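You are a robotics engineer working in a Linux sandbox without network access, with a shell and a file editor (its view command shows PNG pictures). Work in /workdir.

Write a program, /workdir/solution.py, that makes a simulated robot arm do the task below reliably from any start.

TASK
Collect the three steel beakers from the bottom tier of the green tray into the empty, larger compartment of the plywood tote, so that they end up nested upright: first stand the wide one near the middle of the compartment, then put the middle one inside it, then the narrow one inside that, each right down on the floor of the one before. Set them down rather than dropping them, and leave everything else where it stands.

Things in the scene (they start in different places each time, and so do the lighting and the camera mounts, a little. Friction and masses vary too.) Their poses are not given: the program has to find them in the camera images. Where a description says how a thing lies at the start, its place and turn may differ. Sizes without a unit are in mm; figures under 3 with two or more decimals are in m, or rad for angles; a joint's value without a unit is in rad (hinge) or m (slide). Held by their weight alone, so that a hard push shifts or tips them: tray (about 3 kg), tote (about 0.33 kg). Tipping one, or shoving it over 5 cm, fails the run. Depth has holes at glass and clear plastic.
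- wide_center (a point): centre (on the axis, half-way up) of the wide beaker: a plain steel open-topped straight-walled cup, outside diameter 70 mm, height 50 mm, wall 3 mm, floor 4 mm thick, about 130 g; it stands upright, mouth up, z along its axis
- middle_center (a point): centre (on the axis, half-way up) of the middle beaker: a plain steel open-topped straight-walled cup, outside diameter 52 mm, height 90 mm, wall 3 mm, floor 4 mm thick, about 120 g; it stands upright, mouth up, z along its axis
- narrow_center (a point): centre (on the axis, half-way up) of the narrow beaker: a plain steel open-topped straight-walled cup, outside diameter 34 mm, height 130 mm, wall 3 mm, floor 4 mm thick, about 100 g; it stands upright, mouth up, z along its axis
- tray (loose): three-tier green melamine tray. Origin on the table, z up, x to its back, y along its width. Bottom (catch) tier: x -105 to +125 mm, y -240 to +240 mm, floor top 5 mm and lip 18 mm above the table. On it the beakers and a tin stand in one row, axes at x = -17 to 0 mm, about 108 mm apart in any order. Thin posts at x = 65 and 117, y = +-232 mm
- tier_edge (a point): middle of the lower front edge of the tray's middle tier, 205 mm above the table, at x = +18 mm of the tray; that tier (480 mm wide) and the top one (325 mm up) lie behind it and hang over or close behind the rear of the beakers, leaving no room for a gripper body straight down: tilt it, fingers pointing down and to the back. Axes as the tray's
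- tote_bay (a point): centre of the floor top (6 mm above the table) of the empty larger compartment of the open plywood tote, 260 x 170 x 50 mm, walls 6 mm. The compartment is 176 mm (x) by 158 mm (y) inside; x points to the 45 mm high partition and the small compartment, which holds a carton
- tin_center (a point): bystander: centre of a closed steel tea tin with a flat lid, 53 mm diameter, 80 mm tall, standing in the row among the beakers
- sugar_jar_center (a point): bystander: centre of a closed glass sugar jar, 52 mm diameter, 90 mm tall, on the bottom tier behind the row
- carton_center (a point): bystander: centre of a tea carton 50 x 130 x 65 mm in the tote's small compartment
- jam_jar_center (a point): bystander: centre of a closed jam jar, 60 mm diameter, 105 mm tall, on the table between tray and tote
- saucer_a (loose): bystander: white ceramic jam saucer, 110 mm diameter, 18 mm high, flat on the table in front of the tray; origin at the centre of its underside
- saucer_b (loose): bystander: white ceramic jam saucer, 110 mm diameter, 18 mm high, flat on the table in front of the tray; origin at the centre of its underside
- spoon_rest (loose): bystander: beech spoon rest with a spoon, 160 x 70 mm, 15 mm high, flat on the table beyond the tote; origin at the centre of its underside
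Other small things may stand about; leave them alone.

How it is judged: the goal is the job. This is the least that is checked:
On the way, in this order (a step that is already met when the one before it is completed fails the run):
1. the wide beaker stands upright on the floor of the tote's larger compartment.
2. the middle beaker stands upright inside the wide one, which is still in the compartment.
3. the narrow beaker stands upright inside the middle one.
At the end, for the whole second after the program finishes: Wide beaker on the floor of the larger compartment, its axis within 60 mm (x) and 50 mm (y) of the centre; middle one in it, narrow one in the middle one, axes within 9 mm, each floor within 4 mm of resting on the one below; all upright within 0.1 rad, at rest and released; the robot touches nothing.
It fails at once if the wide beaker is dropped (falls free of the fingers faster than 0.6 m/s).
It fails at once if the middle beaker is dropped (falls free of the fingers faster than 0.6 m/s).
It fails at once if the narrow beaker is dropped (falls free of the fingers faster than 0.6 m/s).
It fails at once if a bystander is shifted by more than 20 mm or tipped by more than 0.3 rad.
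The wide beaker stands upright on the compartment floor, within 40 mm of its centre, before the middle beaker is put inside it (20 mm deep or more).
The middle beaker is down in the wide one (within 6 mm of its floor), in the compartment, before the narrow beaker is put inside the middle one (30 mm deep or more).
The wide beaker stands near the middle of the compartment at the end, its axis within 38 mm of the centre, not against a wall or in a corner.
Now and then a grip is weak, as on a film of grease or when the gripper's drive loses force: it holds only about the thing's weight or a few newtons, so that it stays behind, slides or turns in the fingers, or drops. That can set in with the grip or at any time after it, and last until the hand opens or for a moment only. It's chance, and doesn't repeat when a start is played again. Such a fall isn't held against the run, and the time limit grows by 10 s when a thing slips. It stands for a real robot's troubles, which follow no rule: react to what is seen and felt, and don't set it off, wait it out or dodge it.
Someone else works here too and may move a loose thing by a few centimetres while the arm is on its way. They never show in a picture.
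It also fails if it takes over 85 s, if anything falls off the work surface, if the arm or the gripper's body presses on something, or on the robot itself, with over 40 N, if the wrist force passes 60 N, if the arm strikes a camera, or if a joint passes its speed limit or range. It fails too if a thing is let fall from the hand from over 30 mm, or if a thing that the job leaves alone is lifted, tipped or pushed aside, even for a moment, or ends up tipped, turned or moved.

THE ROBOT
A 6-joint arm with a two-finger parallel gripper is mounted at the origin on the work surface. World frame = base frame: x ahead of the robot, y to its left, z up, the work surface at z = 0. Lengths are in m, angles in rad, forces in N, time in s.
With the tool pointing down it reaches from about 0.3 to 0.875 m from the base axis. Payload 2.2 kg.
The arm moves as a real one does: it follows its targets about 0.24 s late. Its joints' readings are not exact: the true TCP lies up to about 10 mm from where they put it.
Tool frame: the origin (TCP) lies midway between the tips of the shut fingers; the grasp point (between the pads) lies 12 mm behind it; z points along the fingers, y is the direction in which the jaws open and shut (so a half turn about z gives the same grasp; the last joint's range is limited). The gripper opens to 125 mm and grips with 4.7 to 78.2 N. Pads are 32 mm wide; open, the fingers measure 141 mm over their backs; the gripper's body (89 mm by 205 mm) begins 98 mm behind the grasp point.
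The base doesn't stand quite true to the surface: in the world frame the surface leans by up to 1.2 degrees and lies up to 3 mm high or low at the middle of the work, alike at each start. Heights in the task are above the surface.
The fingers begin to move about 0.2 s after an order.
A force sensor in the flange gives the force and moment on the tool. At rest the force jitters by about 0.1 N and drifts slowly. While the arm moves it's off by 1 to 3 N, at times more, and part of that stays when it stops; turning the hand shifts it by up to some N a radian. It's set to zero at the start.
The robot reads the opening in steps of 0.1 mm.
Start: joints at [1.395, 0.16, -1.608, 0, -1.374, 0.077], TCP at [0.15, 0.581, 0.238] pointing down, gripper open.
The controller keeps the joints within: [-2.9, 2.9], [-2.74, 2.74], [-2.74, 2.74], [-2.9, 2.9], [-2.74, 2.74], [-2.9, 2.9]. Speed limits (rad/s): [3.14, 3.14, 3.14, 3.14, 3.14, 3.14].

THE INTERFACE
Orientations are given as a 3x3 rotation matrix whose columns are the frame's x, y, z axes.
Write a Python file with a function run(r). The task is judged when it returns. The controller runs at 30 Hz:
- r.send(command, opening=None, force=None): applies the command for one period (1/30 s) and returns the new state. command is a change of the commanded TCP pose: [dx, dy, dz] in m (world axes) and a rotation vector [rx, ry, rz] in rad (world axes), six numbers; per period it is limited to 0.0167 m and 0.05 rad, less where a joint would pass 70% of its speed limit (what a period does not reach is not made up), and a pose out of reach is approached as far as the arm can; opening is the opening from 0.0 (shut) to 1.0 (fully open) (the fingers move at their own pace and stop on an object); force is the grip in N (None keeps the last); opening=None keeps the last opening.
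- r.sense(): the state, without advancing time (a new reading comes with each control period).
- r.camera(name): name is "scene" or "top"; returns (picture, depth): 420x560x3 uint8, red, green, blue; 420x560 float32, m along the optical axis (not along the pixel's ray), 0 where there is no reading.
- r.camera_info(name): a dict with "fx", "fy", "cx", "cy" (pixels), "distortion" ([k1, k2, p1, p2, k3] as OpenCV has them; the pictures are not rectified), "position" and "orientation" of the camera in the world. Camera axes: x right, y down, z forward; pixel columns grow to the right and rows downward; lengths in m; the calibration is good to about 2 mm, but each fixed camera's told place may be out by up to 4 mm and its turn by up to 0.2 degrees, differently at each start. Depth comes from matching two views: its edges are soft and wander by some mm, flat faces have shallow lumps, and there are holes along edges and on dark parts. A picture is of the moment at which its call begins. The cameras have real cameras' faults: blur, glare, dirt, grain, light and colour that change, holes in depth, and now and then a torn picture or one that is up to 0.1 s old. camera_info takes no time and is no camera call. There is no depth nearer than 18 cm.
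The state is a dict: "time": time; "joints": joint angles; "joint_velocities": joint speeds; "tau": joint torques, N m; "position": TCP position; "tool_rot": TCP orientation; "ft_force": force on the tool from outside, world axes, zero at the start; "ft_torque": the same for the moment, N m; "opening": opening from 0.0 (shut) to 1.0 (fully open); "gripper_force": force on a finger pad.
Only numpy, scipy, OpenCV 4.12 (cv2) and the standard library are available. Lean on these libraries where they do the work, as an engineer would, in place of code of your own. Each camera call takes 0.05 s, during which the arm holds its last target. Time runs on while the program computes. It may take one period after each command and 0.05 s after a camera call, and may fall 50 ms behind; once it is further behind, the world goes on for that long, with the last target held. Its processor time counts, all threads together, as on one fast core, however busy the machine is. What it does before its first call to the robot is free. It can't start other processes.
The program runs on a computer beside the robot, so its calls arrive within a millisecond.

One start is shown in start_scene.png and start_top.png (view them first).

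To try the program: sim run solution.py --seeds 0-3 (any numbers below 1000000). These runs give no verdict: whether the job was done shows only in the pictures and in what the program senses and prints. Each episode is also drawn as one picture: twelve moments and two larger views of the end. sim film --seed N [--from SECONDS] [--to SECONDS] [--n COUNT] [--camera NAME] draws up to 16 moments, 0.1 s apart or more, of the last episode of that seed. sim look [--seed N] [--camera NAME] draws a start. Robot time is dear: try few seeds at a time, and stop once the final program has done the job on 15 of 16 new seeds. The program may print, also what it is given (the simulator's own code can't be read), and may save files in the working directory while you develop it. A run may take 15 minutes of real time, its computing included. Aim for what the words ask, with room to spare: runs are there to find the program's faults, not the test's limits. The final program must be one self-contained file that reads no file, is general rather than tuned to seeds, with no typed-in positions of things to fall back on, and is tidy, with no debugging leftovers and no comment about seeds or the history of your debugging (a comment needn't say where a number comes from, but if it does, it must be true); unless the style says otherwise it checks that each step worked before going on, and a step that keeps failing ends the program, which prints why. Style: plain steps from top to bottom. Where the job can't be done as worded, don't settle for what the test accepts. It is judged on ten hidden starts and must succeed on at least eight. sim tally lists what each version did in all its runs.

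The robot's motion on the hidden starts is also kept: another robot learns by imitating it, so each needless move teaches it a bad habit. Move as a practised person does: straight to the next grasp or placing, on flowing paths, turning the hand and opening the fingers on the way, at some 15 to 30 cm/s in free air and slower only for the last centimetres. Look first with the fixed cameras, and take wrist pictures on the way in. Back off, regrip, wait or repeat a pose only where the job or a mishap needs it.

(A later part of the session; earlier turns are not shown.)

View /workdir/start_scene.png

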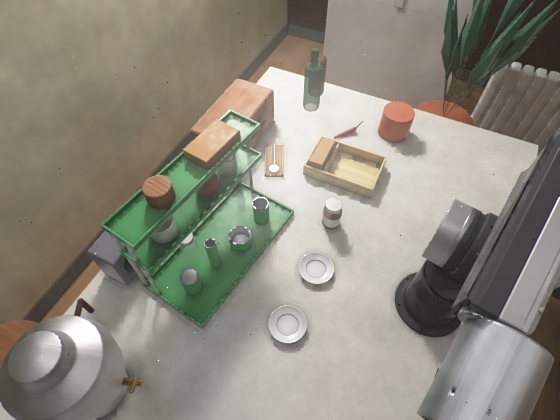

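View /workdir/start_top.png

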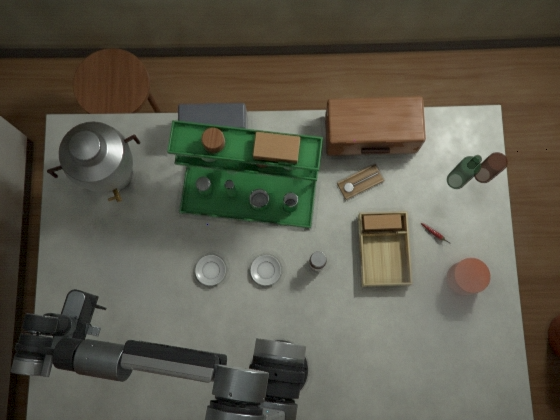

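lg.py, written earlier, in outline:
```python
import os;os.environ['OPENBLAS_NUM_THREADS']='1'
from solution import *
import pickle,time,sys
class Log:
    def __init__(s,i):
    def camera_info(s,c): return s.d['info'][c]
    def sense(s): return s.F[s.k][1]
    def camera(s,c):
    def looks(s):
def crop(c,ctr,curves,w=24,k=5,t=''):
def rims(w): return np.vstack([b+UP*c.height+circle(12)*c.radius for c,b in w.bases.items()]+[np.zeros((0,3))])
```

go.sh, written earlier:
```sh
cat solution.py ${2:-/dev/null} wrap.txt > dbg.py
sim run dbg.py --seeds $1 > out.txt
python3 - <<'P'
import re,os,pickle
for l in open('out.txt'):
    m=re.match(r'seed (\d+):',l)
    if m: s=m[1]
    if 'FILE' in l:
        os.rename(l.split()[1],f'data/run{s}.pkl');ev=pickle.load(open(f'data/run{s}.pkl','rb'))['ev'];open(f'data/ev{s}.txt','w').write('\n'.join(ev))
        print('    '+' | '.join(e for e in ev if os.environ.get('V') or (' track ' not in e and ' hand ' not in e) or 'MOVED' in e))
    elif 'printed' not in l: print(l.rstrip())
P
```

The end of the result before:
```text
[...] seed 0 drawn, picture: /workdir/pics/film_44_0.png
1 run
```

```bash
cd /workdir; sed -i "s/'release',//; s/,'set_down'//" wrap.txt; sh go.sh 1-9; for i in 1 2 3 4 5 6 7 8 9; do echo S$i; grep -h '\*' data/ev$i.txt | cut -d' ' -f3- | tr '\n' '|'; echo;  grep hand data/ev$i.txt | cut -d' ' -f3- | tr '\n' ' '; echo;grep tote data/ev$i.txt | tail -6|cut -d' ' -f4- | tr '\n' ' '; echo; done
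```

```text
seed 1: ran (28.62 s, 0.44 s of it while the program computed)
  peaks (forces smoothed over 0.04 s; joint_speed as a share of its limit): {'wrist_N': 13.57, 'joint_speed': 0.37}
    The three beakers stand nested in the tote.
    4.12 REACH True gap 96.0 F 0.0 | 4.49 GRIP True gap 68.7 F 20.0 | 8.46 CARRY True gap 68.7 F 20.0 | 9.32 LOWER 3.5 gap 68.7 F 20.0 | 13.06 REACH True gap 78.1 F 0.0 | 13.43 GRIP True gap 51.2 F 20.0 | 16.32 CARRY True gap 51.2 F 20.0 | 17.96 LOWER 1.1 gap 51.2 F 20.0 | 20.76 REACH True gap 60.0 F 0.0 | 21.12 GRIP True gap 32.9 F 20.0 | 23.73 CARRY True gap 32.9 F 20.0 | 25.76 LOWER 1.2 gap 32.9 F 19.9
seed 2: ran (30.07 s, 0.46 s of it while the program computed)
  peaks (forces smoothed over 0.04 s; joint_speed as a share of its limit): {'wrist_N': 22.4, 'joint_speed': 0.33}
    The three beakers stand nested in the tote.
    3.73 REACH True gap 96.0 F 0.0 | 4.09 GRIP True gap 69.2 F 20.0 | 8.09 CARRY True gap 69.2 F 20.0 | 8.96 LOWER 4.7 gap 69.2 F 20.0 | 12.96 REACH True gap 78.1 F 0.0 | 13.32 GRIP True gap 50.8 F 20.0 | 16.76 CARRY True gap 50.8 F 20.0 | 18.29 LOWER 3.8 gap 50.8 F 19.9 | 21.73 REACH True gap 60.0 F 0.0 | 22.09 GRIP True gap 34.4 F 19.9 | 25.16 CARRY True gap 34.4 F 19.9 | 27.16 LOWER 3.7 gap 34.3 F 19.9
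seed 3: ran (35.79 s, 0.51 s of it while the program computed)
  peaks (forces smoothed over 0.04 s; joint_speed as a share of its limit): {'wrist_N': 13.25, 'joint_speed': 0.38}
    The wide beaker slipped from the fingers; looking for it.
    The three beakers stand nested in the tote.
    3.88 REACH True gap 96.0 F 0.0 | 4.24 GRIP True gap 68.8 F 20.0 | 5.21 CARRY False gap 0.5 F 0.0 | 6.67 RECOVER None gap 0.5 F 0.0 | 8.46 REACH True gap 96.0 F 0.0 | 8.82 GRIP True gap 70.0 F 20.0 | 13.06 CARRY True gap 70.0 F 20.0 | 13.96 LOWER 2.6 gap 70.0 F 20.0 | 17.79 REACH True gap 78.1 F 0.0 | 18.16 GRIP True gap 52.3 F 20.0 | 21.39 CARRY True gap 52.3 F 20.0 | 22.99 LOWER 1.8 gap 52.3 F 20.0 | 27.06 REACH True gap 60.0 F 0.0 | 27.43 GRIP True gap 33.7 F 20.0 | 31.09 CARRY True gap 33.7 F 20.0 | 33.12 LOWER 2.3 gap 33.7 F 20.0
seed 4: ran (28.11 s, 0.39 s of it while the program computed)
  peaks (forces smoothed over 0.04 s; joint_speed as a share of its limit): {'wrist_N': 12.57, 'joint_speed': 0.27}
    The three beakers stand nested in the tote.
    4.71 REACH True gap 96.0 F 0.0 | 5.08 GRIP True gap 69.6 F 20.0 | 7.58 CARRY True gap 69.6 F 20.0 | 8.47 LOWER 2.1 gap 69.6 F 20.0 | 12.18 REACH True gap 78.1 F 0.0 | 12.54 GRIP True gap 51.6 F 20.0 | 15.64 CARRY True gap 50.5 F 20.0 | 17.34 LOWER 0.6 gap 50.5 F 20.0 | 20.34 REACH True gap 60.0 F 0.0 | 20.71 GRIP True gap 32.8 F 20.0 | 23.31 CARRY True gap 32.8 F 20.0 | 25.38 LOWER 1.5 gap 32.8 F 20.0
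seed 5: ran (30.49 s, 0.34 s of it while the program computed)
  peaks (forces smoothed over 0.04 s; joint_speed as a share of its limit): {'wrist_N': 13.38, 'joint_speed': 0.31}
    The three beakers stand nested in the tote.
    4.40 REACH True gap 96.0 F 0.0 | 4.77 GRIP True gap 70.4 F 20.0 | 7.57 CARRY True gap 70.4 F 20.0 | 8.63 LOWER -0.3 gap 70.4 F 20.0 | 12.20 REACH True gap 78.1 F 0.0 | 12.57 GRIP True gap 50.5 F 20.0 | 15.53 CARRY True gap 50.5 F 20.0 | 17.27 LOWER -0.8 gap 50.5 F 20.0 | 21.37 REACH True gap 60.0 F 0.0 | 21.73 GRIP True gap 32.8 F 20.0 | 25.50 CARRY True gap 32.8 F 20.0 | 27.70 LOWER -1.4 gap 32.8 F 19.9
seed 6: ran (30.23 s, 0.32 s of it while the program computed)
  peaks (forces smoothed over 0.04 s; joint_speed as a share of its limit): {'wrist_N': 8.99, 'joint_speed': 0.37}
    The three beakers stand nested in the tote.
    3.73 REACH True gap 96.0 F 0.0 | 4.10 GRIP True gap 70.2 F 20.0 | 7.37 CARRY True gap 70.2 F 20.0 | 8.33 LOWER 0.7 gap 70.2 F 20.0 | 13.00 REACH True gap 78.1 F 0.0 | 13.37 GRIP True gap 52.1 F 20.0 | 17.50 CARRY True gap 52.1 F 20.0 | 19.13 LOWER 2.2 gap 52.1 F 20.0 | 22.17 REACH True gap 60.0 F 0.0 | 22.53 GRIP True gap 34.0 F 20.0 | 25.27 CARRY True gap 34.0 F 20.0 | 27.37 LOWER 0.6 gap 34.0 F 20.0
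seed 7: ran (30.94 s, 0.33 s of it while the program computed)
  peaks (forces smoothed over 0.04 s; joint_speed as a share of its limit): {'wrist_N': 10.39, 'joint_speed': 0.33}
    The three beakers stand nested in the tote.
    3.48 REACH True gap 96.0 F 0.0 | 3.84 GRIP True gap 69.0 F 20.0 | 8.01 CARRY True gap 69.0 F 20.0 | 9.01 LOWER 0.8 gap 69.0 F 20.0 | 13.07 REACH True gap 78.1 F 0.0 | 13.44 GRIP True gap 52.3 F 20.0 | 16.98 CARRY True gap 52.3 F 20.0 | 18.68 LOWER -0.4 gap 52.3 F 20.0 | 22.11 REACH True gap 60.0 F 0.0 | 22.48 GRIP True gap 34.2 F 20.0 | 25.64 CARRY True gap 32.5 F 16.6 | 28.04 LOWER -5.5 gap 32.5 F 20.0
seed 8: ran (32.02 s, 0.4 s of it while the program computed)
  peaks (forces smoothed over 0.04 s; joint_speed as a share of its limit): {'wrist_N': 9.89, 'joint_speed': 0.38}
    The three beakers stand nested in the tote.
    4.15 REACH True gap 96.0 F 0.0 | 4.52 GRIP True gap 70.1 F 20.0 | 7.58 CARRY True gap 70.1 F 20.0 | 8.55 LOWER 0.5 gap 70.1 F 20.0 | 13.12 REACH True gap 78.1 F 0.0 | 13.48 GRIP True gap 51.7 F 20.0 | 17.52 CARRY True gap 51.7 F 20.0 | 19.28 LOWER -0.7 gap 51.7 F 20.0 | 23.15 REACH True gap 60.0 F 0.0 | 23.52 GRIP True gap 34.2 F 20.0 | 27.12 CARRY True gap 34.2 F 20.0 | 29.28 LOWER -0.6 gap 34.2 F 20.0
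seed 9: ran (31.64 s, 0.33 s of it while the program computed)
  peaks (forces smoothed over 0.04 s; joint_speed as a share of its limit): {'wrist_N': 14.12, 'joint_speed': 0.37}
    The three beakers stand nested in the tote.
    4.11 REACH True gap 96.0 F 0.0 | 4.47 GRIP True gap 68.7 F 20.0 | 7.47 CARRY True gap 68.7 F 20.0 | 8.51 LOWER 0.2 gap 68.7 F 20.0 | 12.68 REACH True gap 78.1 F 0.0 | 13.04 GRIP True gap 50.7 F 20.0 | 16.77 CARRY True gap 50.7 F 20.0 | 18.48 LOWER 0.9 gap 50.7 F 19.9 | 22.54 REACH True gap 60.0 F 0.0 | 22.91 GRIP True gap 34.2 F 20.0 | 26.68 CARRY True gap 34.2 F 20.0 | 28.77 LOWER 1.3 gap 34.2 F 20.0
seed 1 drawn, picture: /workdir/pics/film_53_1.png
seed 2 drawn, picture: /workdir/pics/film_53_2.png
seed 3 drawn, picture: /workdir/pics/film_53_3.png
seed 4 drawn, picture: /workdir/pics/film_53_4.png
seed 5 drawn, picture: /workdir/pics/film_53_5.png
seed 6 drawn, picture: /workdir/pics/film_53_6.png
seed 7 drawn, picture: /workdir/pics/film_53_7.png
seed 8 drawn, picture: /workdir/pics/film_53_8.png
seed 9 drawn, picture: /workdir/pics/film_53_9.png
9 run
S1
wide* 1.3 [3.4 1.5] 1.3 [3.4 1.5] |wide* 2.5 [3.  1.5] |wide* 2.4 [3.  1.5] |wide* 2.5 [3.  1.5] |wide* 0.8 [3.  1.8] 0.8 [3.  1.8] |wide* 1.5 [3.4 0. ] 1.5 [3.4 0. ] |midd* 0.2 [ 0.7 -3. ] 0.2 [ 0.7 -3. ] |midd* 1.3 [ 1.9 -0.4] 1.3 [ 1.9 -0.4] |midd* 2.1 [ 1.5 -0.4] |midd* 1.9 [ 1.5 -0.4] |midd* 0.3 [ 0.7 -3. ] 0.3 [ 0.7 -3. ] |midd* 0.3 [ 1.9 -2.7] 0.3 [ 3.  -4.9] |narr* 2.0 [ 1.9 -0.8] |
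None [-0.1  1.7 -1.9] [ 2.  -0.5  0.2] [ 1.2  3.6 -1.8] [-1.   3.  -2.5] [-0.7  3.1 -2.4] [-3.3 -8.6 -1.5] [-2.7 -5.3 -3.7] [ 1.6  3.3 -1.4] 
1.41 [-4.  4.] 1.37 [-4.  4.] 1.16 [-4.  4.] 0.98 [-4.  8.] 1.00 [-4.  4.] 0.87 [-4.  4.] 
S2
wide* 0.7 [ 0.  -2.3] 0.7 [ 0.  -2.3] |wide* 1.2 [ 0.8 -2.6] 1.2 [ 0.8 -2.6] |wide* 2.3 [ 0.8 -2.6] |wide* 0.6 [-0.4 -0.4] 0.6 [-0.8 -0.4] |wide* 1.5 [-1.1 -0.4] |wide* 1.6 [ 0.7 -1.9] |midd* 0.6 [ 3.  -1.9] 0.6 [ 3.  -1.9] |midd* 0.5 [ 1.8 -2.3] 0.5 [ 2.6 -1.9] |midd* 1.6 [ 2.6 -1.9] |midd* 1.0 [ 1.5 -1.5] 1.0 [ 1.5 -1.5] |midd* 2.3 [ 2.2 -2.6] |midd* 1.1 [ 3.4 -2.6] 1.1 [ 3.4 -2.6] |narr* 1.4 [ 1.9 -4.2] 1.4 [ 1.5 -4.2] |
[-1.6  1.5 -3.4] None [-2.1  1.1 -5.8] [-3.   2.1 -5.4] [-2.4  2.1 -6.7] [-1.6  0.2 -5.1] [-1.6  0.9 -8.7] [-1.5  1.7 -6.1] [-2.8  1.2 -4.9] 
1.96 [-8.  8.] 1.60 [-8.  8.] 1.67 [-8.  8.] 1.41 [-8. 12.] 1.58 [-8.  8.] 1.56 [-8.  4.] 
S3
wide* 0.7 [1.5 0. ] 0.7 [1.5 0. ] |wide* 1.1 [ 2.2 -0.4] 1.1 [ 2.2 -0.8] |wide* 2.7 [ 2.2 -0.7] |wide* 0.7 [1.5 0. ] 0.7 [1.5 0. ] |wide* 1.2 [1.1 2.6] 1.2 [1.1 2.6] |wide* 1.5 [ 3.  -1.5] |midd* 0.5 [ 2.2 -0.8] 0.5 [ 2.2 -0.8] |midd* 2.6 [ 3.4 -0.4] |midd* 2.6 [ 3.4 -0.4] |midd* 0.4 [ 2.7 -0.7] 0.4 [ 38.3 -56.3] |midd* 0.4 [ 2.6 -0.8] 0.4 [ 2.6 -0.8] |midd* 0.9 [ 4.2 -0.8] 0.9 [ 6.1 -1.9] |narr* 0.7 [ 4.2 -2.3] 0.7 [ 5.3 -3.1] |
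[0.4 2.7 1.6] [1.  3.1 2.9] [2.2 1.4 5.1] [0.1 1.9 0.9] [0.6 2.8 2.6] [-2.1  3.1  2.4] [-4.2 -5.3  1.5] [1.2 3.1 2.2] [-0.   0.8  1.8] [0.5 4.2 1.8] [0.2 2.3 1.2] None 
1.91 [-8.  8.] 1.91 [-8.  8.] 1.77 [-8.  8.] 1.77 [-8.  8.] 1.69 [-8.  8.] 1.69 [-8.  8.] 
S4
wide* 0.8 [ 1.9 -2.6] 0.8 [ 1.9 -2.6] |wide* 0.8 [ 1.9 -2.6] 0.8 [ 1.9 -2.6] |wide* 0.9 [ 2.3 -4.2] 0.9 [ 2.3 -4.2] |wide* 0.8 [ 0.8 -3.8] 0.8 [ 0.8 -3.8] |wide* 0.7 [ 0.7 -4.2] 0.8 [-7.5 54.4] |wide* 1.1 [-3.  -3.8] 1.3 [ 2.4 -7.6] |midd* 0.3 [ 3.4 -0.3] 0.3 [ 35.4 -51.2] |midd* 0.6 [0.7 0.7] 0.6 [0.7 1.1] |midd* 0.6 [1.5 1.1] 0.6 [1.5 1.1] |midd* 0.6 [1.9 0.7] 0.6 [1.9 1.1] |midd* 0.4 [ 3.  -1.9] 0.6 [ 59.3 -56.8] |midd* 0.6 [ 0.3 -0.8] 0.5 [ 3.2 -3. ] |narr* 1.3 [ 3.4 -1.1] 1.3 [ 3.4 -1.1] |
None [-1.3  3.8  0.8] [-0.2  3.7 -0.1] None [ -4.6 -11.6  -1.8] [-4.3  1.   8.4] [-0.4  1.1  0.9] [-1.6  2.6  1.1] [-5.7  1.   8.7] 
1.48 [-8.  8.] 1.48 [-8.  8.] 1.57 [-8.  8.] 1.57 [-8.  8.] 1.55 [-8.  8.] 1.55 [-8.  8.] 
S5
wide* 0.7 [ 0.8 -2.6] 0.7 [ 0.4 -2.6] |wide* 0.6 [ 0.4 -2.6] 0.6 [ 0.4 -2.6] |wide* 0.9 [ 0.4 -3. ] 0.9 [ 0.4 -3. ] |wide* 0.7 [ 0.4 -3. ] 0.7 [ 0.4 -3. ] |wide* 0.5 [ 1.9 -3. ] 0.5 [ 1.9 -3. ] |wide* 1.5 [1.8 0. ] |midd* 1.6 [ 1.1 -1.1] |midd* 2.1 [ 0.8 -1.1] |midd* 2.2 [ 0.8 -1.1] |midd* 0.4 [ 0.  -1.9] 0.4 [ 0.  -1.9] |midd* 0.5 [ 0.  -2.6] 0.5 [ 0.  -2.6] |midd* 0.6 [ 3.4 -1.5] 0.7 [ 3.6 -1.3] |narr* 1.2 [1.8 0.4] 1.2 [1.8 0. ] |
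[0.2 4.7 3.1] [1.  5.  2.6] [1.  2.9 3.1] [1.  3.2 2.9] [1.3 2.5 2.6] [0.1 3.1 4.6] [ -2.1 -11.2   2.2] [0.1 0.6 1.6] [-0.6  1.9  3. ] 
1.38 [4. 8.] 1.34 [4. 8.] 1.28 [-4.  8.] 1.28 [-4.  8.] 1.24 [-4.  8.] 1.24 [-4.  8.] 
S6
wide* 2.5 [3.4 0.4] |wide* 2.9 [3.4 0.4] |wide* 2.7 [3.4 0.4] |wide* 1.1 [3.4 0.4] 1.1 [3.4 0.4] |wide* 0.8 [3. 0.] 0.8 [3. 0.] |wide* 1.6 [3.  1.5] |midd* 0.6 [ 4.2 -1.1] 0.6 [ 4.9 -0.7] |midd* 0.9 [4.2 0.4] 0.9 [ 5.7 -0.7] |midd* 1.2 [ 4.2 -0.4] 1.2 [ 4.6 -0.4] |midd* 0.8 [ 4.2 -1.1] 0.8 [ 5.7 -0.7] |midd* 0.6 [ 3.8 -1.1] 0.6 [ 4.6 -0.7] |midd* 0.3 [3.8 1.2] 0.3 [ 48.5 -54.8] |narr* 2.0 [ 4.2 -1.5] |
None [3.4 2.5 1.9] [2.2 2.8 4.1] [2.4 3.3 1.9] [3.5 2.5 4. ] [2.3 2.8 4. ] [2.6 2.1 1.1] [ 1.4 -1.7  1.8] [3.2 4.4 2.2] 
2.40 [-4.  4.] 2.40 [-4.  4.] 2.24 [-4.  4.] 2.24 [-4.  4.] 2.04 [-4.  4.] 2.04 [-4.  4.] 
S7
wide* 2.7 [1.5 0.4] |wide* 2.6 [1.5 0.4] |wide* 2.7 [1.1 0.4] |wide* 1.1 [ 3.  -0.4] 1.1 [ 3.  -0.4] |wide* 0.6 [ 4.2 -0.4] 0.6 [ 4.6 -0.4] |wide* 1.7 [0.8 1.5] |midd* 1.7 [1.9 1.9] |midd* 2.5 [1.1 1.9] |midd* 2.5 [1.1 1.9] |midd* 1.6 [1.1 1.5] |midd* 0.6 [3.8 1.1] 0.6 [3.8 1.1] |midd* 0.5 [0.7 2.6] 0.5 [1.1 2.2] |narr* 2.1 [3.4 1.5] |
[-3.2 -0.   0.7] None [-3.5  0.5  1.2] [-3.5 -1.8 -1.3] [-5.7 -8.  -1. ] [-2.9 -0.4 -0.2] None [-4.  -1.4 -0.4] [-2.7 -0.4  0.4] 
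1.74 [-8.  8.] 1.74 [-8.  8.] 1.57 [-12.   4.] 1.57 [-12.   4.] 1.45 [-8.  4.] 1.45 [-8.  4.] 
S8
wide* 2.8 [ 1.5 -0.4] |wide* 2.8 [ 1.5 -0.4] |wide* 2.8 [ 1.5 -0.4] |wide* 1.0 [ 2.3 -0.4] 1.0 [ 2.3 -0.4] |wide* 0.5 [ 1.5 -1.1] 0.5 [ 1.5 -1.1] |wide* 1.8 [ 1.9 -0.4] |midd* 1.4 [1.9 1.1] 1.4 [1.9 1.1] |midd* 2.5 [1.5 1.1] |midd* 2.8 [1.5 1.1] |midd* 0.8 [0.7 0.4] 0.8 [0.7 0.4] |midd* 0.5 [1.1 0. ] 0.5 [1.1 0. ] |midd* 1.0 [1.5 0.4] 1.0 [1.5 0.6] |narr* 1.1 [ 2.3 -0.7] 1.1 [ 2.3 -0.7] |
[ 2.6 -0.9  1.9] [1.7 0.5 2.1] [1.3 0.1 3.5] [1.8 0.1 2. ] [ 1.7 -4.4  1. ] [ 1.4 -1.4  1. ] [1.6 1.1 3.4] [1.7 0.6 2. ] [ 1.9 -0.3  2.7] 
2.05 [-8.  8.] 2.05 [-8.  8.] 1.86 [-8.  8.] 1.86 [-8.  8.] 1.81 [-8.  8.] 1.81 [-8.  8.] 
S9
wide* 1.3 [ 1.5 -0.4] 1.3 [ 1.5 -0.4] |wide* 2.3 [ 1.9 -0.7] |wide* 2.0 [ 1.9 -0.7] |wide* 0.6 [ 1.5 -0.8] 0.6 [ 1.9 -0.8] |wide* 0.4 [1.9 0.4] 0.4 [1.9 0.4] |wide* 1.5 [ 1.9 -0.7] |midd* 2.5 [ 0.7 -2.6] |midd* 2.6 [ 1.1 -2.6] |midd* 2.6 [ 1.1 -2.6] |midd* 0.7 [ 0.4 -2.6] 0.7 [ 0.4 -2.6] |midd* 0.5 [ 0.8 -2.6] 0.5 [ 0.8 -2.2] |midd* 0.7 [ 1.5 -4.2] 0.7 [ 1.5 -4. ] |narr* 2.0 [ 1.9 -3.4] |
[-2.7  1.  -4. ] None [-3.4  0.7 -3.8] [ -0.5 -13.4  -5. ] [-1.4  2.2 -4.6] [-1.6  2.3 -3.6] [-1.5  1.5 -4.9] [-2.2  0.4 -3.6] [-1.4  1.5 -3.1] 
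1.38 [ 4. 12.] 1.31 [ 0. 12.] 1.14 [0. 8.] 1.14 [0. 8.] 1.18 [4. 8.] 1.18 [4. 8.]
```

```bash
cd /workdir; cat > ends.py <<'E'
from lg import *
import glob
ims=[]
for i in range(int(sys.argv[1]),int(sys.argv[2])+1):
    f=max(glob.glob(f'pics/film_*_{i}.png'),key=os.path.getmtime);im=cv2.imread(f)[-450:];L=Log(i)
    for c,v in((L.w.scene,im[:,600:]),(L.w.top,im[:,:600])):
        if c is L.w.scene: u=c.project(L.w.tote[0]+UP*.06)[0]*600/560;w,k=42,4
        else: u=c.project((L.w.tote[0]+L.w.tray[0])/2+[0,.08,0])[0]*600/560;w,k=168,1
        a=cv2.warpAffine(v,np.array([[k,0,-(u[0]-w)*k],[0,k,-(u[1]-w)*k]]),(336,336),flags=cv2.INTER_CUBIC);cv2.putText(a,str(i),(2,20),0,.7,(255,0,255),2);ims.append(a)
sheet(ims,6)
E
python3 ends.py 0 9; sim film --seed 3 --from 4 --to 9.5 --n 12
```

View /workdir/o.png

```text
picture: /workdir/pics/part_0_3.png
```

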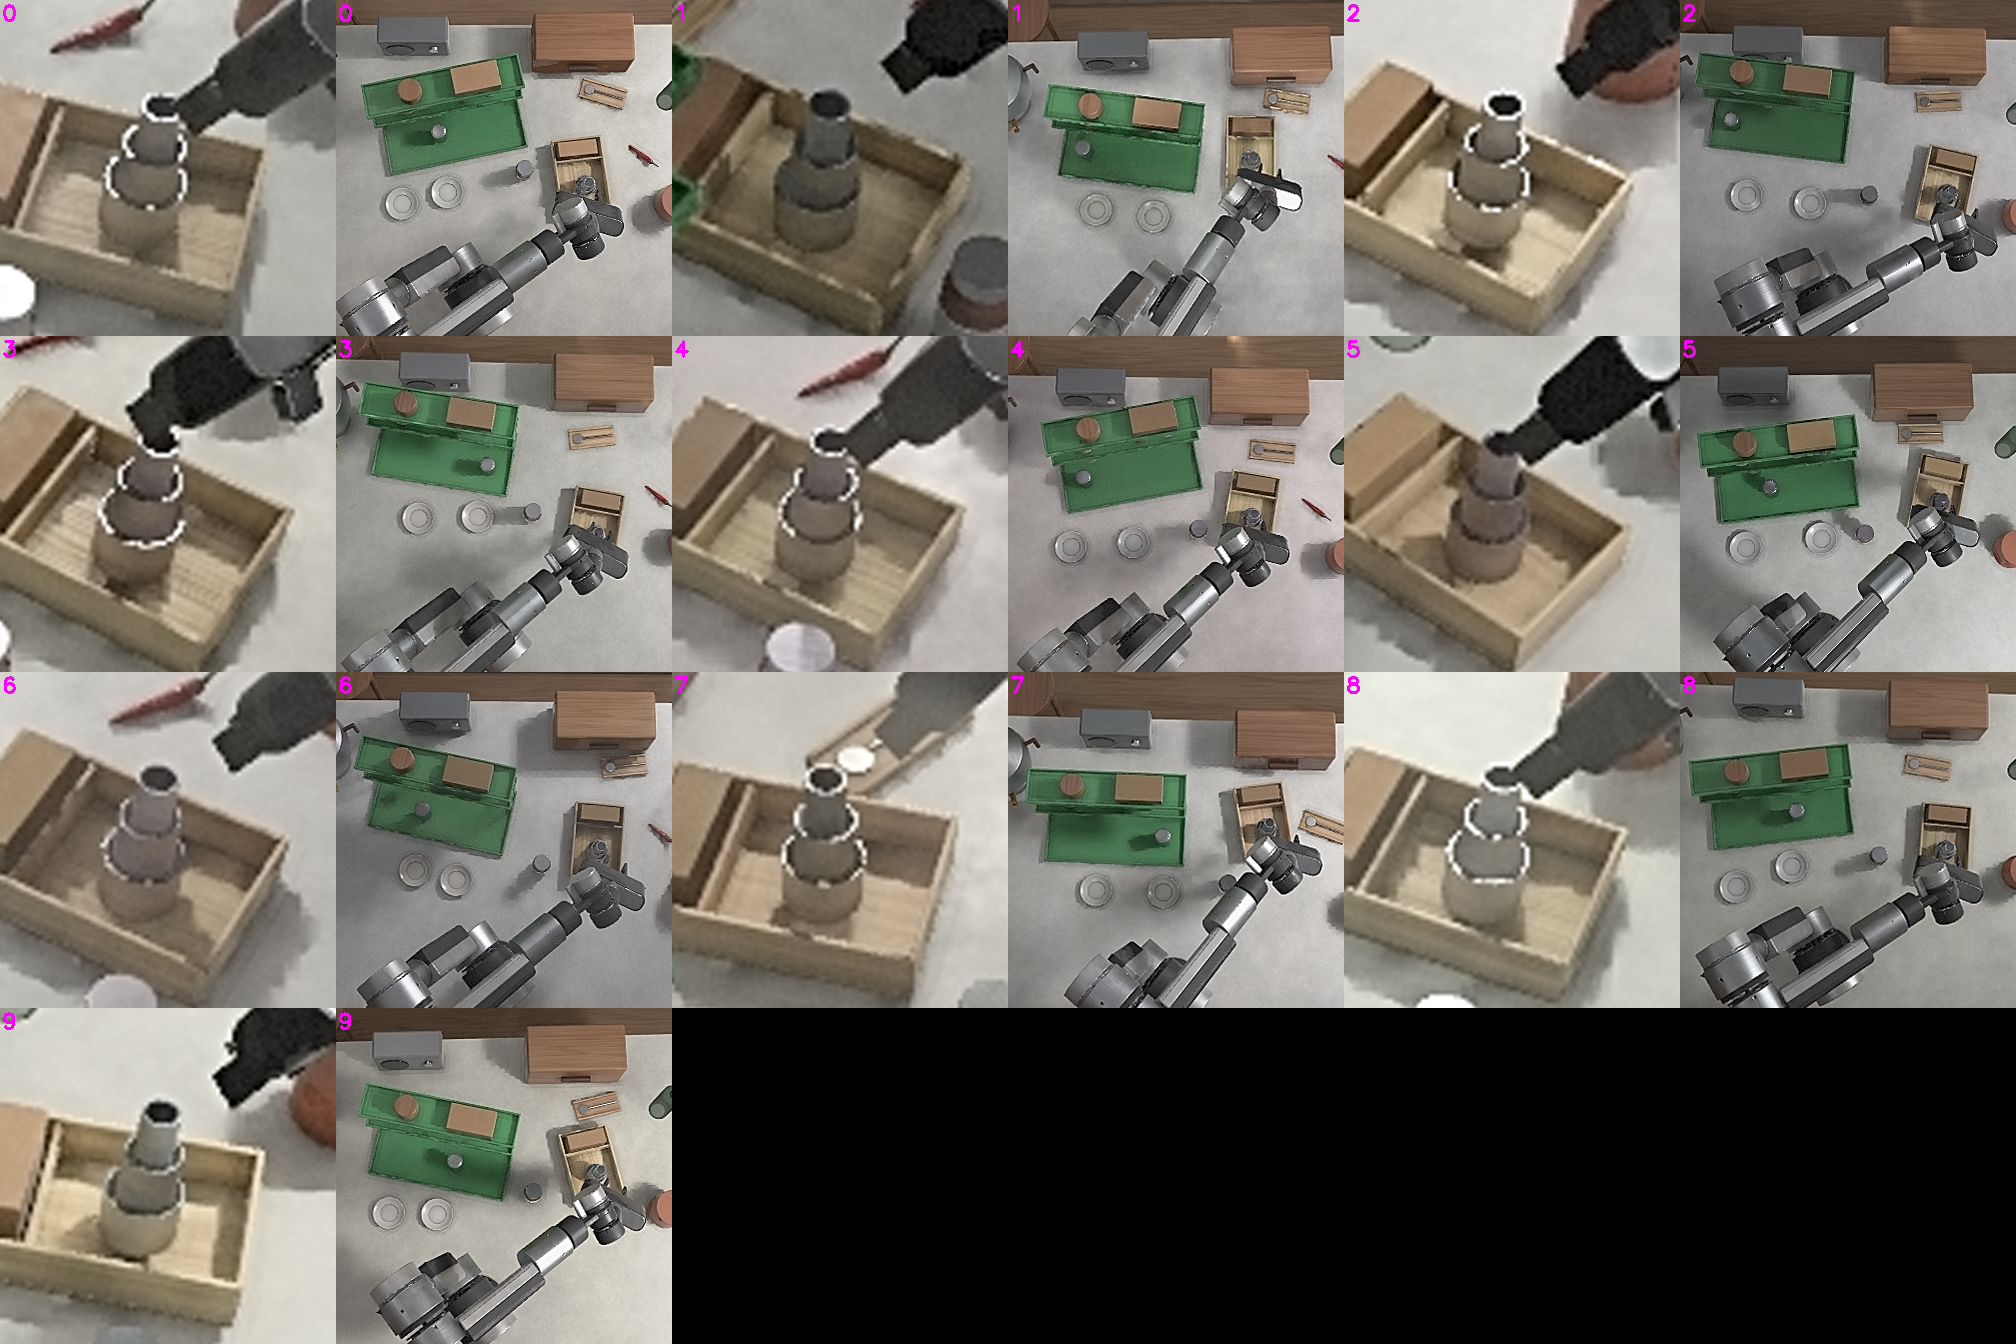

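```bash
cd /workdir; cat >> lg.py <<'E'
def trace(i,t0,t1,k=1):
    L=Log(i);L.a.offset=[f[4] for f in L.F if f[1]['time']<t1][-1];print('seed',i)
    for s,c in list(zip(L.d['states'],L.d['cmd']))[::k]:
        if t0<s['time']<t1:
            q=s['joints'];p=L.a.locate(q+joint_error(q))[0]+L.a.offset;print('%.2f'%s['time'],p*1e3,(p-c[:3])*1e3,s['ft_force'],s['ft_torque']*100,'%.1f %.1f'%(s['opening']*125,s['gripper_force']))
def speed(ids):
    im=np.full((330*len(ids),1900,3),255,np.uint8)
    for j,i in enumerate(ids):
        S=Log(i).d['states'];t=np.array([s['time'] for s in S]);Q=np.array([s['joints'] for s in S]);v=length(np.einsum('ni,nij->nj',np.array([s['joint_velocities'] for s in S]),kinematics(Q)[2])[:,:3])
        for y in(0,100,200,300): im[330*j+325-y]=200
        k=1900/t[-1]
        for y,c in((v*1000,(0,0,255)),(np.array([s['position'][2] for s in S])*1000,(255,0,0)),(np.array([s['opening'] for s in S])*125,(0,150,0))): cv2.polylines(im,[np.int32(np.c_[t*k,330*j+325-y])],False,c)
    cv2.imwrite('o.png',im)
E
python3 -c "
from lg import *
trace(7,22.4,26.4,4);trace(7,27.3,28.4,2);trace(3,4.2,5.1,2);trace(2,8.7,9.4);speed([0,3,7])"
```

View /workdir/o.png

```text
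seed 7
22.41 [483.1 170.7 116.9] [ 0.3  0.6 -0.1] [-1.4 -3.1  1.3] [-5.3 75.5 -5.3] 43.0 0.0
22.54 [483.8 170.9 116.7] [ 1.   0.8 -2.7] [-2.3 -3.6  2.8] [-16.   67.5  -9.6] 34.2 20.0
22.68 [483.8 171.  116.7] [  1.6   0.9 -14.3] [-1.2 -2.5  0.4] [ 2.  82.3 -1.5] 34.2 20.0
22.81 [482.2 168.9 121.3] [  4.   -1.3 -32.1] [-1.3 -3.1 -2.3] [-7.9 96.7 -6.7] 34.2 20.0
22.94 [481.1 169.1 137.7] [ 14.1  -1.2 -45.3] [-1.4 -3.3 -0.9] [-13.8  84.2 -18. ] 32.6 18.6
23.07 [475.1 169.5 161.8] [ 26.8  -1.2 -51.9] [-1.1 -2.5 -1.6] [-5.9 88.4 -6.7] 32.5 16.6
23.21 [462.5 170.4 191.1] [ 36.7   1.  -50.6] [-0.3 -2.2 -0.6] [-6.4 86.1 -6.1] 32.5 16.6
23.34 [443.8 170.8 220.3] [ 34.3  15.4 -46.1] [-1.4 -2.1 -1.5] [ 0.5 92.1 -1.4] 32.5 16.6
23.48 [425.3 164.9 247.9] [ 16.4  39.3 -29.9] [-2.2 -1.5 -0.3] [ 5.7 97.9  0.8] 32.5 16.6
23.61 [415.7 147.2 267.7] [ -2.9  56.3 -11. ] [-2.5 -1.4  0.3] [  7.9 105.1   1.6] 32.5 16.6
23.74 [418.3 118.5 277.9] [-10.5  62.1  -1.1] [-1.6 -1.8  0.3] [-0.8 91.  -3.1] 32.5 16.6
23.88 [424.3  84.2 279.3] [-14.6  62.3   0. ] [-1.7 -2.5 -0. ] [-3.4 94.9 -5.3] 32.5 16.6
24.01 [432.3  49.7 277.8] [-16.7  62.3  -1.7] [-2.2 -2.8 -1.8] [-1.  98.8 -6.1] 32.5 16.6
24.14 [442.4  15.5 279.3] [-16.8  62.7  -0.6] [-1.9 -3.7 -0.4] [ 0.5 89.8 -5.9] 32.5 16.6
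24.38 [459.7 -44.2 279.7] [-17.3  63.4  -0.6] [-3.  -1.  -0.4] [ 28.8 100.5   7.4] 32.5 16.6
24.51 [469.6 -78.3 280.1] [-17.5  63.9  -0.5] [-2.  -1.7 -0.5] [17.9 90.3  0.3] 32.5 16.6
24.64 [ 479.8 -113.1  280.6] [-17.5  63.6  -0.4] [-2.5 -2.8  0. ] [ 8.4 88.4 -5.6] 32.5 16.6
24.88 [ 497.5 -173.2  281.1] [-17.5  63.9  -0.4] [-3.3 -0.7 -0.6] [33.1 98.6  5.3] 32.5 16.6
25.01 [ 507.6 -207.3  281.3] [-17.3  63.3  -0. ] [-2. -1. -1.] [24.8 88.5  0.7] 32.5 16.6
25.14 [ 517.8 -242.   281.6] [-14.2  52.8   2. ] [-2.3 -3.2 -0.3] [10.5 85.9 -7.6] 32.5 16.6
25.38 [ 530.8 -288.4  278. ] [-4.2 16.6 15.1] [-1.8 -3.8  1. ] [  5.7  84.9 -10.5] 32.5 16.6
25.51 [ 534.3 -298.6  270.4] [-0.7  6.4 20.3] [-2.2 -3.1  0.3] [10.9 86.4 -9.3] 32.5 16.6
25.64 [ 536.5 -302.3  260.3] [ 1.5  2.7 18.3] [-1.8 -3.5  0.3] [10.7 82.2 -8.4] 32.5 16.6
25.77 [ 535.8 -302.7  248.2] [ 0.8  2.3 14.2] [-2.8 -2.9 -0.9] [18.  93.9 -6.4] 32.5 16.6
25.91 [ 536.3 -303.6  240.2] [ 1.3  1.4 14.2] [-2.1 -3.1 -0.1] [14.7 87.2 -6.9] 32.5 16.6
26.04 [ 536.2 -303.9  231.9] [ 1.2  1.1 13.9] [-2.2 -3.2 -0. ] [15.5 88.6 -7.9] 32.5 16.6
26.18 [ 536.1 -304.2  223.6] [ 1.1  0.8 13.6] [-2.2 -3.4 -0.1] [16.6 89.1 -6.9] 32.5 16.6
26.31 [ 536.  -304.3  215.5] [ 1.   0.7 13.5] [-2. -3. -0.] [16.  89.  -6.9] 32.5 16.6
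seed 7
27.31 [ 535.6 -304.5  135.8] [0.6 0.5 8.8] [-1.8 -3.1 -0.6] [15.8 89.  -7.5] 32.5 16.6
27.38 [ 535.7 -304.5  132.8] [0.7 0.5 7.3] [-2.1 -3.1 -1.1] [16.  89.9 -7.7] 32.5 16.6
27.44 [ 535.7 -304.6  130.4] [0.7 0.4 6.1] [-2.2 -3.1 -0.7] [15.8 89.7 -7.1] 32.5 16.6
27.51 [ 536.1 -304.8  128.6] [1.1 0.2 5.5] [-2.3 -2.3  1.9] [17.4 61.7 -2.6] 32.5 16.6
27.57 [ 536.8 -305.3  127.9] [ 1.8 -0.3  6. ] [-2.4 -3.1  2.4] [12.9 59.1 -3.6] 32.5 16.6
27.64 [ 536.7 -305.2  126.2] [ 1.7 -0.2  5.6] [-2.5 -2.8  2.2] [10.6 64.4 -5.5] 32.5 16.6
27.71 [ 536.3 -305.   124.4] [ 1.3 -0.   4.9] [-2.2 -3.5  2.5] [ 5.1 67.  -8.5] 32.5 16.6
27.77 [ 536.1 -305.   122.8] [1.1 0.  4.5] [-2.6 -3.4  2.2] [  0.6  66.4 -11.1] 32.5 16.6
27.84 [ 535.9 -304.9  121.4] [0.9 0.1 4.3] [-2.3 -3.4  2.6] [ -0.1  66.  -11.2] 32.5 16.6
27.91 [ 535.9 -304.8  120.1] [0.9 0.2 4.2] [-2.6 -3.6  2.9] [  0.1  66.4 -11.2] 32.5 16.6
27.98 [ 536.9 -305.4  120. ] [ 1.9 -0.4 -3.6] [-2.7 -2.5  7.4] [ 8.1 23.7 -3.8] 32.5 20.0
28.04 [ 537.7 -305.9  120. ] [ 2.7 -0.9 -0.5] [-2.7 -2.2  9.4] [9.6 0.9 0.5] 32.5 20.0
28.11 [ 537.5 -305.8  120. ] [ 2.5 -0.8 -0.5] [-2.3 -3.   6.7] [-10.7  11.1  -8.9] 32.5 20.0
28.18 [ 537.2 -305.6  120. ] [ 2.2 -0.6 -0.5] [-1.7 -3.6  4.5] [-14.6  21.6 -10.2] 32.5 20.0
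28.24 [ 536.8 -305.2  120. ] [ 1.8 -0.2 -0.5] [-1.7 -3.3  4.5] [-14.4  22.3  -8.9] 32.5 20.0
28.31 [ 534.9 -303.9  118.3] [-0.1  1.1 -2.1] [-1.8 -2.5  0.4] [14.5 80.1 -7.1] 41.8 0.0
28.38 [ 534.2 -303.5  117.7] [-0.7  1.5 -3.3] [-2.1 -2.8 -0. ] [14.7 82.6 -6. ] 50.9 0.0
seed 3
4.21 [597.6 344.8  37. ] [-0.   0.8 -0. ] [-0.4 -2.1  0.6] [17.  72.  -2.7] 70.5 0.1
4.28 [597.9 344.9  36.9] [ 0.3  0.8 -0.8] [-0.8 -2.4  2.4] [16.6 68.6 -5.3] 68.8 20.0
4.34 [598.1 345.   36.9] [ 0.6  0.9 -4.6] [-1.4 -2.2  2.7] [12.6 65.4 -6.9] 68.8 20.0
4.41 [598.1 345.   36.9] [  0.9   0.8 -10.5] [-0.3 -1.7  1. ] [ 13.5  67.9 -18.5] 68.7 21.6
4.47 [597.8 344.9  37. ] [  1.4   0.4 -18.5] [-0.  -1.  -0.7] [29.1 81.3  1.7] 68.7 9.4
4.54 [596.8 343.5  38.9] [  2.5  -1.6 -28. ] [-0.9 -1.8 -2. ] [22.2 90.  -4.3] 68.7 9.0
4.61 [596.7 342.5  44.2] [  6.1  -3.7 -35.7] [ 0.5 -2.1 -2. ] [20.6 83.3 -4.8] 68.7 9.0
4.67 [596.3 342.5  52.5] [ 11.4  -5.4 -42.2] [ 0.1 -2.6 -1.8] [17.3 80.9 -7.2] 68.7 9.0
4.74 [594.7 343.8  63.2] [ 18.   -6.5 -47.1] [ 0.7 -2.1 -2.1] [18.6 78.8 -2.6] 68.5 8.9
4.81 [591.5 345.4  75.9] [ 28.5  -9.1 -54.7] [ 0.5 -1.9 -1.1] [15.4 71.5 -4.9] 44.8 0.0
4.92 [581.7 349.7 101.7] [ 38.7  -7.1 -52.8] [ 0.1 -3.3 -1.6] [  5.8  79.8 -10.7] 4.6 0.0
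5.04 [567.7 355.5 128.3] [ 39.9   5.4 -41.3] [ 0.1 -3.  -0.1] [ 7.1 74.8 -8.7] 0.5 0.0
seed 2
8.72 [ 365.3 -399.8   46. ] [0.3 0.2 8.2] [-2.1 -0.7 -1.8] [37.2 78.1 -3. ] 69.2 20.0
8.76 [ 365.3 -399.8   44.7] [0.3 0.2 7.5] [-2.6 -0.7 -1.6] [37.6 77.7 -3.2] 69.2 20.0
8.79 [ 365.3 -399.8   43.5] [0.3 0.2 6.9] [-2.4 -1.  -0.6] [36.6 78.1 -2.8] 69.2 20.0
8.82 [ 365.7 -400.4   43.2] [ 0.7 -0.4  7.2] [-3.8 -0.3  0.7] [43.7 86.  -6. ] 69.2 20.0
8.86 [ 366.4 -401.5   43.1] [ 1.4 -1.5  7.7] [-9.1  6.2 23.9] [ 33.3 -70.9  23. ] 69.2 20.0
8.89 [ 366.9 -402.2   43.1] [ 1.9 -2.2 -3.7] [-6.7  3.4 19.5] [ 45.2 -68.   23.8] 69.2 20.0
8.93 [ 367.4 -402.7   43. ] [ 2.4 -2.7 -3.7] [-6.7  4.1 20.5] [ 58.6 -82.6  29.7] 69.2 20.0
8.96 [ 367.8 -403.1   43. ] [ 2.8 -3.1  0.3] [-6.1  4.8 22.3] [  62.6 -113.7   37.5] 69.2 20.0
8.99 [ 367.8 -403.1   43.1] [ 2.8 -3.1  0.4] [-2.2  2.1 13.7] [  39.1 -106.9   30.2] 69.2 20.0
9.03 [ 367.5 -403.1   43.2] [ 2.5 -3.1  0.4] [-0.2 -1.3  5.3] [ -2.4 -52.2  -1.5] 69.2 20.0
9.06 [ 366.8 -402.8   43.2] [ 1.8 -2.8  0.5] [-2.2 -1.   3.2] [10.9 14.  -5.9] 69.2 20.0
9.09 [ 366.4 -402.4   43.2] [ 1.4 -2.4  0.5] [-2.6 -1.7  1.6] [  8.8  42.6 -11. ] 69.2 20.0
9.12 [ 366.2 -402.    43.2] [ 1.2 -2.   0.5] [-1.9 -1.3  0.6] [19.7 50.4 -6.4] 69.2 20.0
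9.16 [ 366.  -401.6   43.2] [ 1.  -1.6  0.5] [-2.1 -1.6  0.4] [19.  47.2 -6.3] 69.2 20.0
9.19 [ 365.7 -401.2   43. ] [ 0.7 -1.2  0.3] [-2.4 -1.  -0. ] [29.2 63.8 -2.6] 72.3 0.0
9.22 [ 365.3 -400.6   42.6] [ 0.3 -0.6 -0.1] [-2.2 -1.1 -1.2] [31.7 66.8 -3. ] 78.6 0.0
9.26 [ 365.  -400.    42.3] [-0.  -0.  -0.5] [-2.5 -0.3 -0.9] [35.6 69.  -1.4] 84.3 0.0
9.29 [ 364.8 -399.8   42.2] [-0.2  0.2 -1.3] [-2.6 -0.8 -0.8] [34.5 68.3 -1.7] 87.1 0.0
9.32 [ 364.8 -399.9   42.3] [-0.2  0.1 -2.7] [-2.3 -1.  -0.4] [32.7 67.7 -2.5] 88.5 0.0
9.36 [ 364.8 -399.9   42.4] [-0.1  0.  -4.8] [-2.2 -1.  -0.1] [30.5 65.4 -2.1] 89.3 0.0
9.39 [ 364.8 -400.    42.6] [-0.1 -0.1 -7.4] [-2.1 -1.  -0.2] [29.8 65.5 -3.8] 89.7 0.0
```

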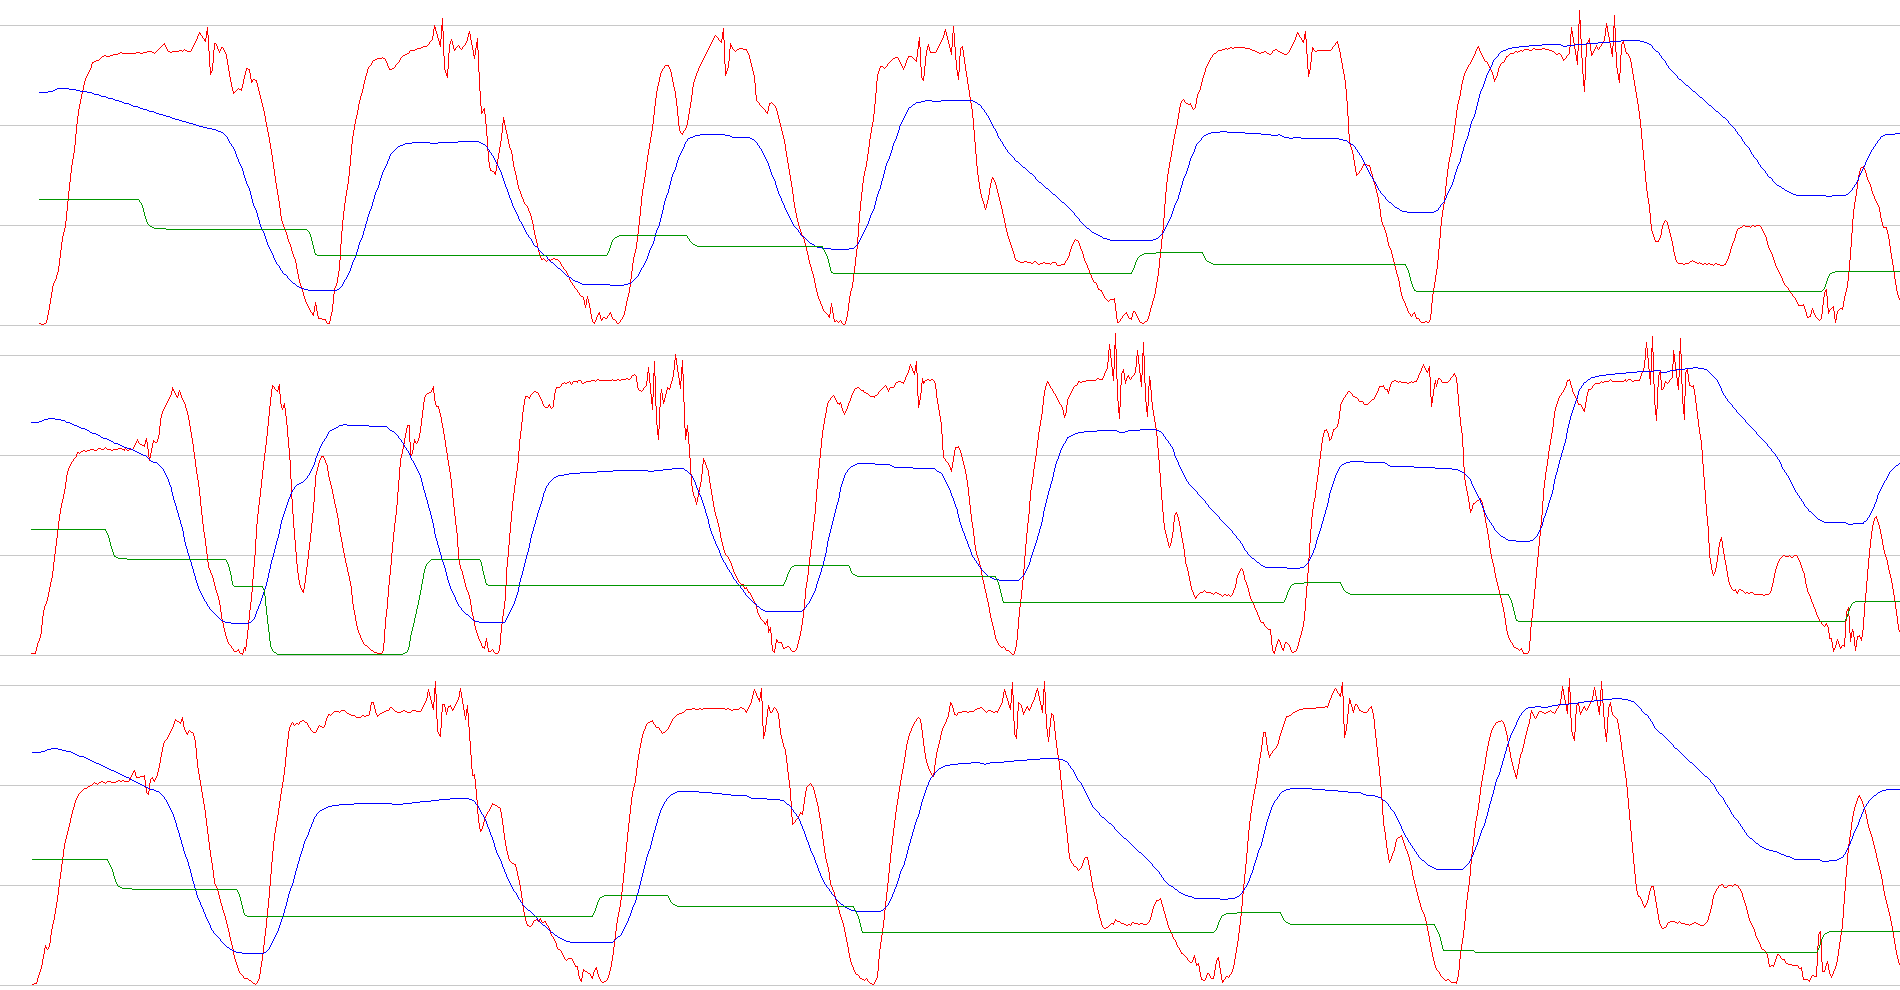

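```bash
cd /workdir; cat > c.py <<'E'
from lg import *
import re,collections
rng=np.random.default_rng(0);stat=collections.defaultdict(list);ims=[]
for i in range(int(sys.argv[1]),int(sys.argv[2])+1):
    L=Log(i);w=L.w;ev=L.d['ev'];T=lambda k:[float(e.split()[0]) for e in ev if k in e];S=L.d['states'];t=np.array([s['time'] for s in S])
    W=np.array([[s['ft_force'][2],s['ft_torque']@s['tool_rot'][:,1]] for s in S]);o=[]
    for a,b in zip(T('CARRY True'),T('LOWER')):
        k=np.flatnonzero((t>=a)&(t<b-(.3 if i!=7 else .65)));X=np.r_[[W[k[0]]]*4,W[k]];D=np.array([X[j]-np.median(X[max(0,j-14):j-1],0) for j in range(4,len(X))]);o.append('%.1f %.2f %.2f'%(*D.max(0),(D/[1.2,.12]).min(1).max()))
    print(i,o)
    for tt in L.looks():
        if tt<1: first=w.top.picture.copy();continue
        nr=min([x for x in T('REACH') if x>tt]+[99]);nc=min([x for x in T('CARRY') if x>tt]+[99]);n=sum(x<tt for x in T('LOWER'));order=[WIDE,MIDDLE,NARROW]
        if n==3 or (nc<nr and n==0) or min(nr,nc)-tt>1.8: continue
        can=order[n] if nr<nc else order[n-1];w.stack=order[:n];B=dict(w.bases)
        if can not in B: continue
        for d in(0,.01,.02,.03,.045):
            a=rng.uniform(0,7);w.bases=dict(B);w.bases[can]=B[can]+d*np.array([np.cos(a),np.sin(a),0]);w.sureness={can:3};m=w.track(can);e=length(w.bases[can]-B[can])
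            stat[('pick' if nr<nc else 'nest',round((min(nr,nc)-tt)*2)/2,d)].append('ok' if e<.006 else 'WRONG' if m else 'miss')
    g=lambda p:np.log(p+20)-cv2.GaussianBlur(np.log(p+20),(0,0),15);ims.append(np.uint8((128+200*(g(w.top.picture)-g(first))).clip(0,255))[100:340,130:450])
for k in sorted(stat): print(k,dict(collections.Counter(stat[k])))
sheet(ims,5)
E
python3 c.py 0 9
```

View /workdir/o.png

```text
0 ['0.6 0.02 0.18', '1.5 0.05 0.42', '0.6 0.03 0.22']
1 ['0.9 0.01 0.10', '0.9 0.06 0.46', '0.8 0.04 0.33']
2 ['0.3 0.01 0.00', '1.1 0.05 0.33', '1.4 0.04 0.22']
3 ['0.8 0.05 0.41', '1.1 0.04 0.36', '0.8 0.03 0.28']
4 ['0.5 0.02 0.05', '0.8 0.05 0.34', '0.9 0.06 0.48']
5 ['1.4 0.06 0.46', '1.2 0.07 0.55', '0.6 0.04 0.29']
6 ['0.7 0.03 0.20', '1.4 0.07 0.55', '0.6 0.04 0.32']
7 ['0.6 0.03 0.21', '1.2 0.07 0.57', '1.2 0.03 0.29']
8 ['0.8 0.03 0.18', '0.8 0.04 0.24', '0.6 0.04 0.24']
9 ['0.8 0.03 0.21', '0.7 0.07 0.36', '0.8 0.03 0.29']
('nest', 0.5, 0) {'ok': 20}
('nest', 0.5, 0.01) {'ok': 3, 'miss': 17}
('nest', 0.5, 0.02) {'ok': 12, 'miss': 7, 'WRONG': 1}
('nest', 0.5, 0.03) {'ok': 13, 'miss': 6, 'WRONG': 1}
('nest', 0.5, 0.045) {'ok': 13, 'miss': 6, 'WRONG': 1}
('nest', 1.0, 0) {'ok': 20}
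('nest', 1.0, 0.01) {'ok': 1, 'miss': 19}
('nest', 1.0, 0.02) {'ok': 6, 'miss': 14}
('nest', 1.0, 0.03) {'ok': 6, 'miss': 14}
('nest', 1.0, 0.045) {'ok': 6, 'miss': 13, 'WRONG': 1}
('nest', 1.5, 0) {'ok': 20}
('nest', 1.5, 0.01) {'miss': 14, 'ok': 6}
('nest', 1.5, 0.02) {'ok': 12, 'miss': 8}
('nest', 1.5, 0.03) {'ok': 12, 'miss': 8}
('nest', 1.5, 0.045) {'ok': 12, 'miss': 8}
('pick', 0.5, 0) {'ok': 31}
('pick', 0.5, 0.01) {'miss': 25, 'ok': 6}
('pick', 0.5, 0.02) {'ok': 31}
('pick', 0.5, 0.03) {'ok': 31}
('pick', 0.5, 0.045) {'ok': 31}
('pick', 1.0, 0) {'ok': 31}
('pick', 1.0, 0.01) {'miss': 26, 'ok': 5}
('pick', 1.0, 0.02) {'ok': 31}
('pick', 1.0, 0.03) {'ok': 31}
('pick', 1.0, 0.045) {'ok': 31}
('pick', 1.5, 0) {'ok': 31}
('pick', 1.5, 0.01) {'miss': 29, 'ok': 2}
('pick', 1.5, 0.02) {'ok': 31}
('pick', 1.5, 0.03) {'ok': 31}
('pick', 1.5, 0.045) {'ok': 31}
```

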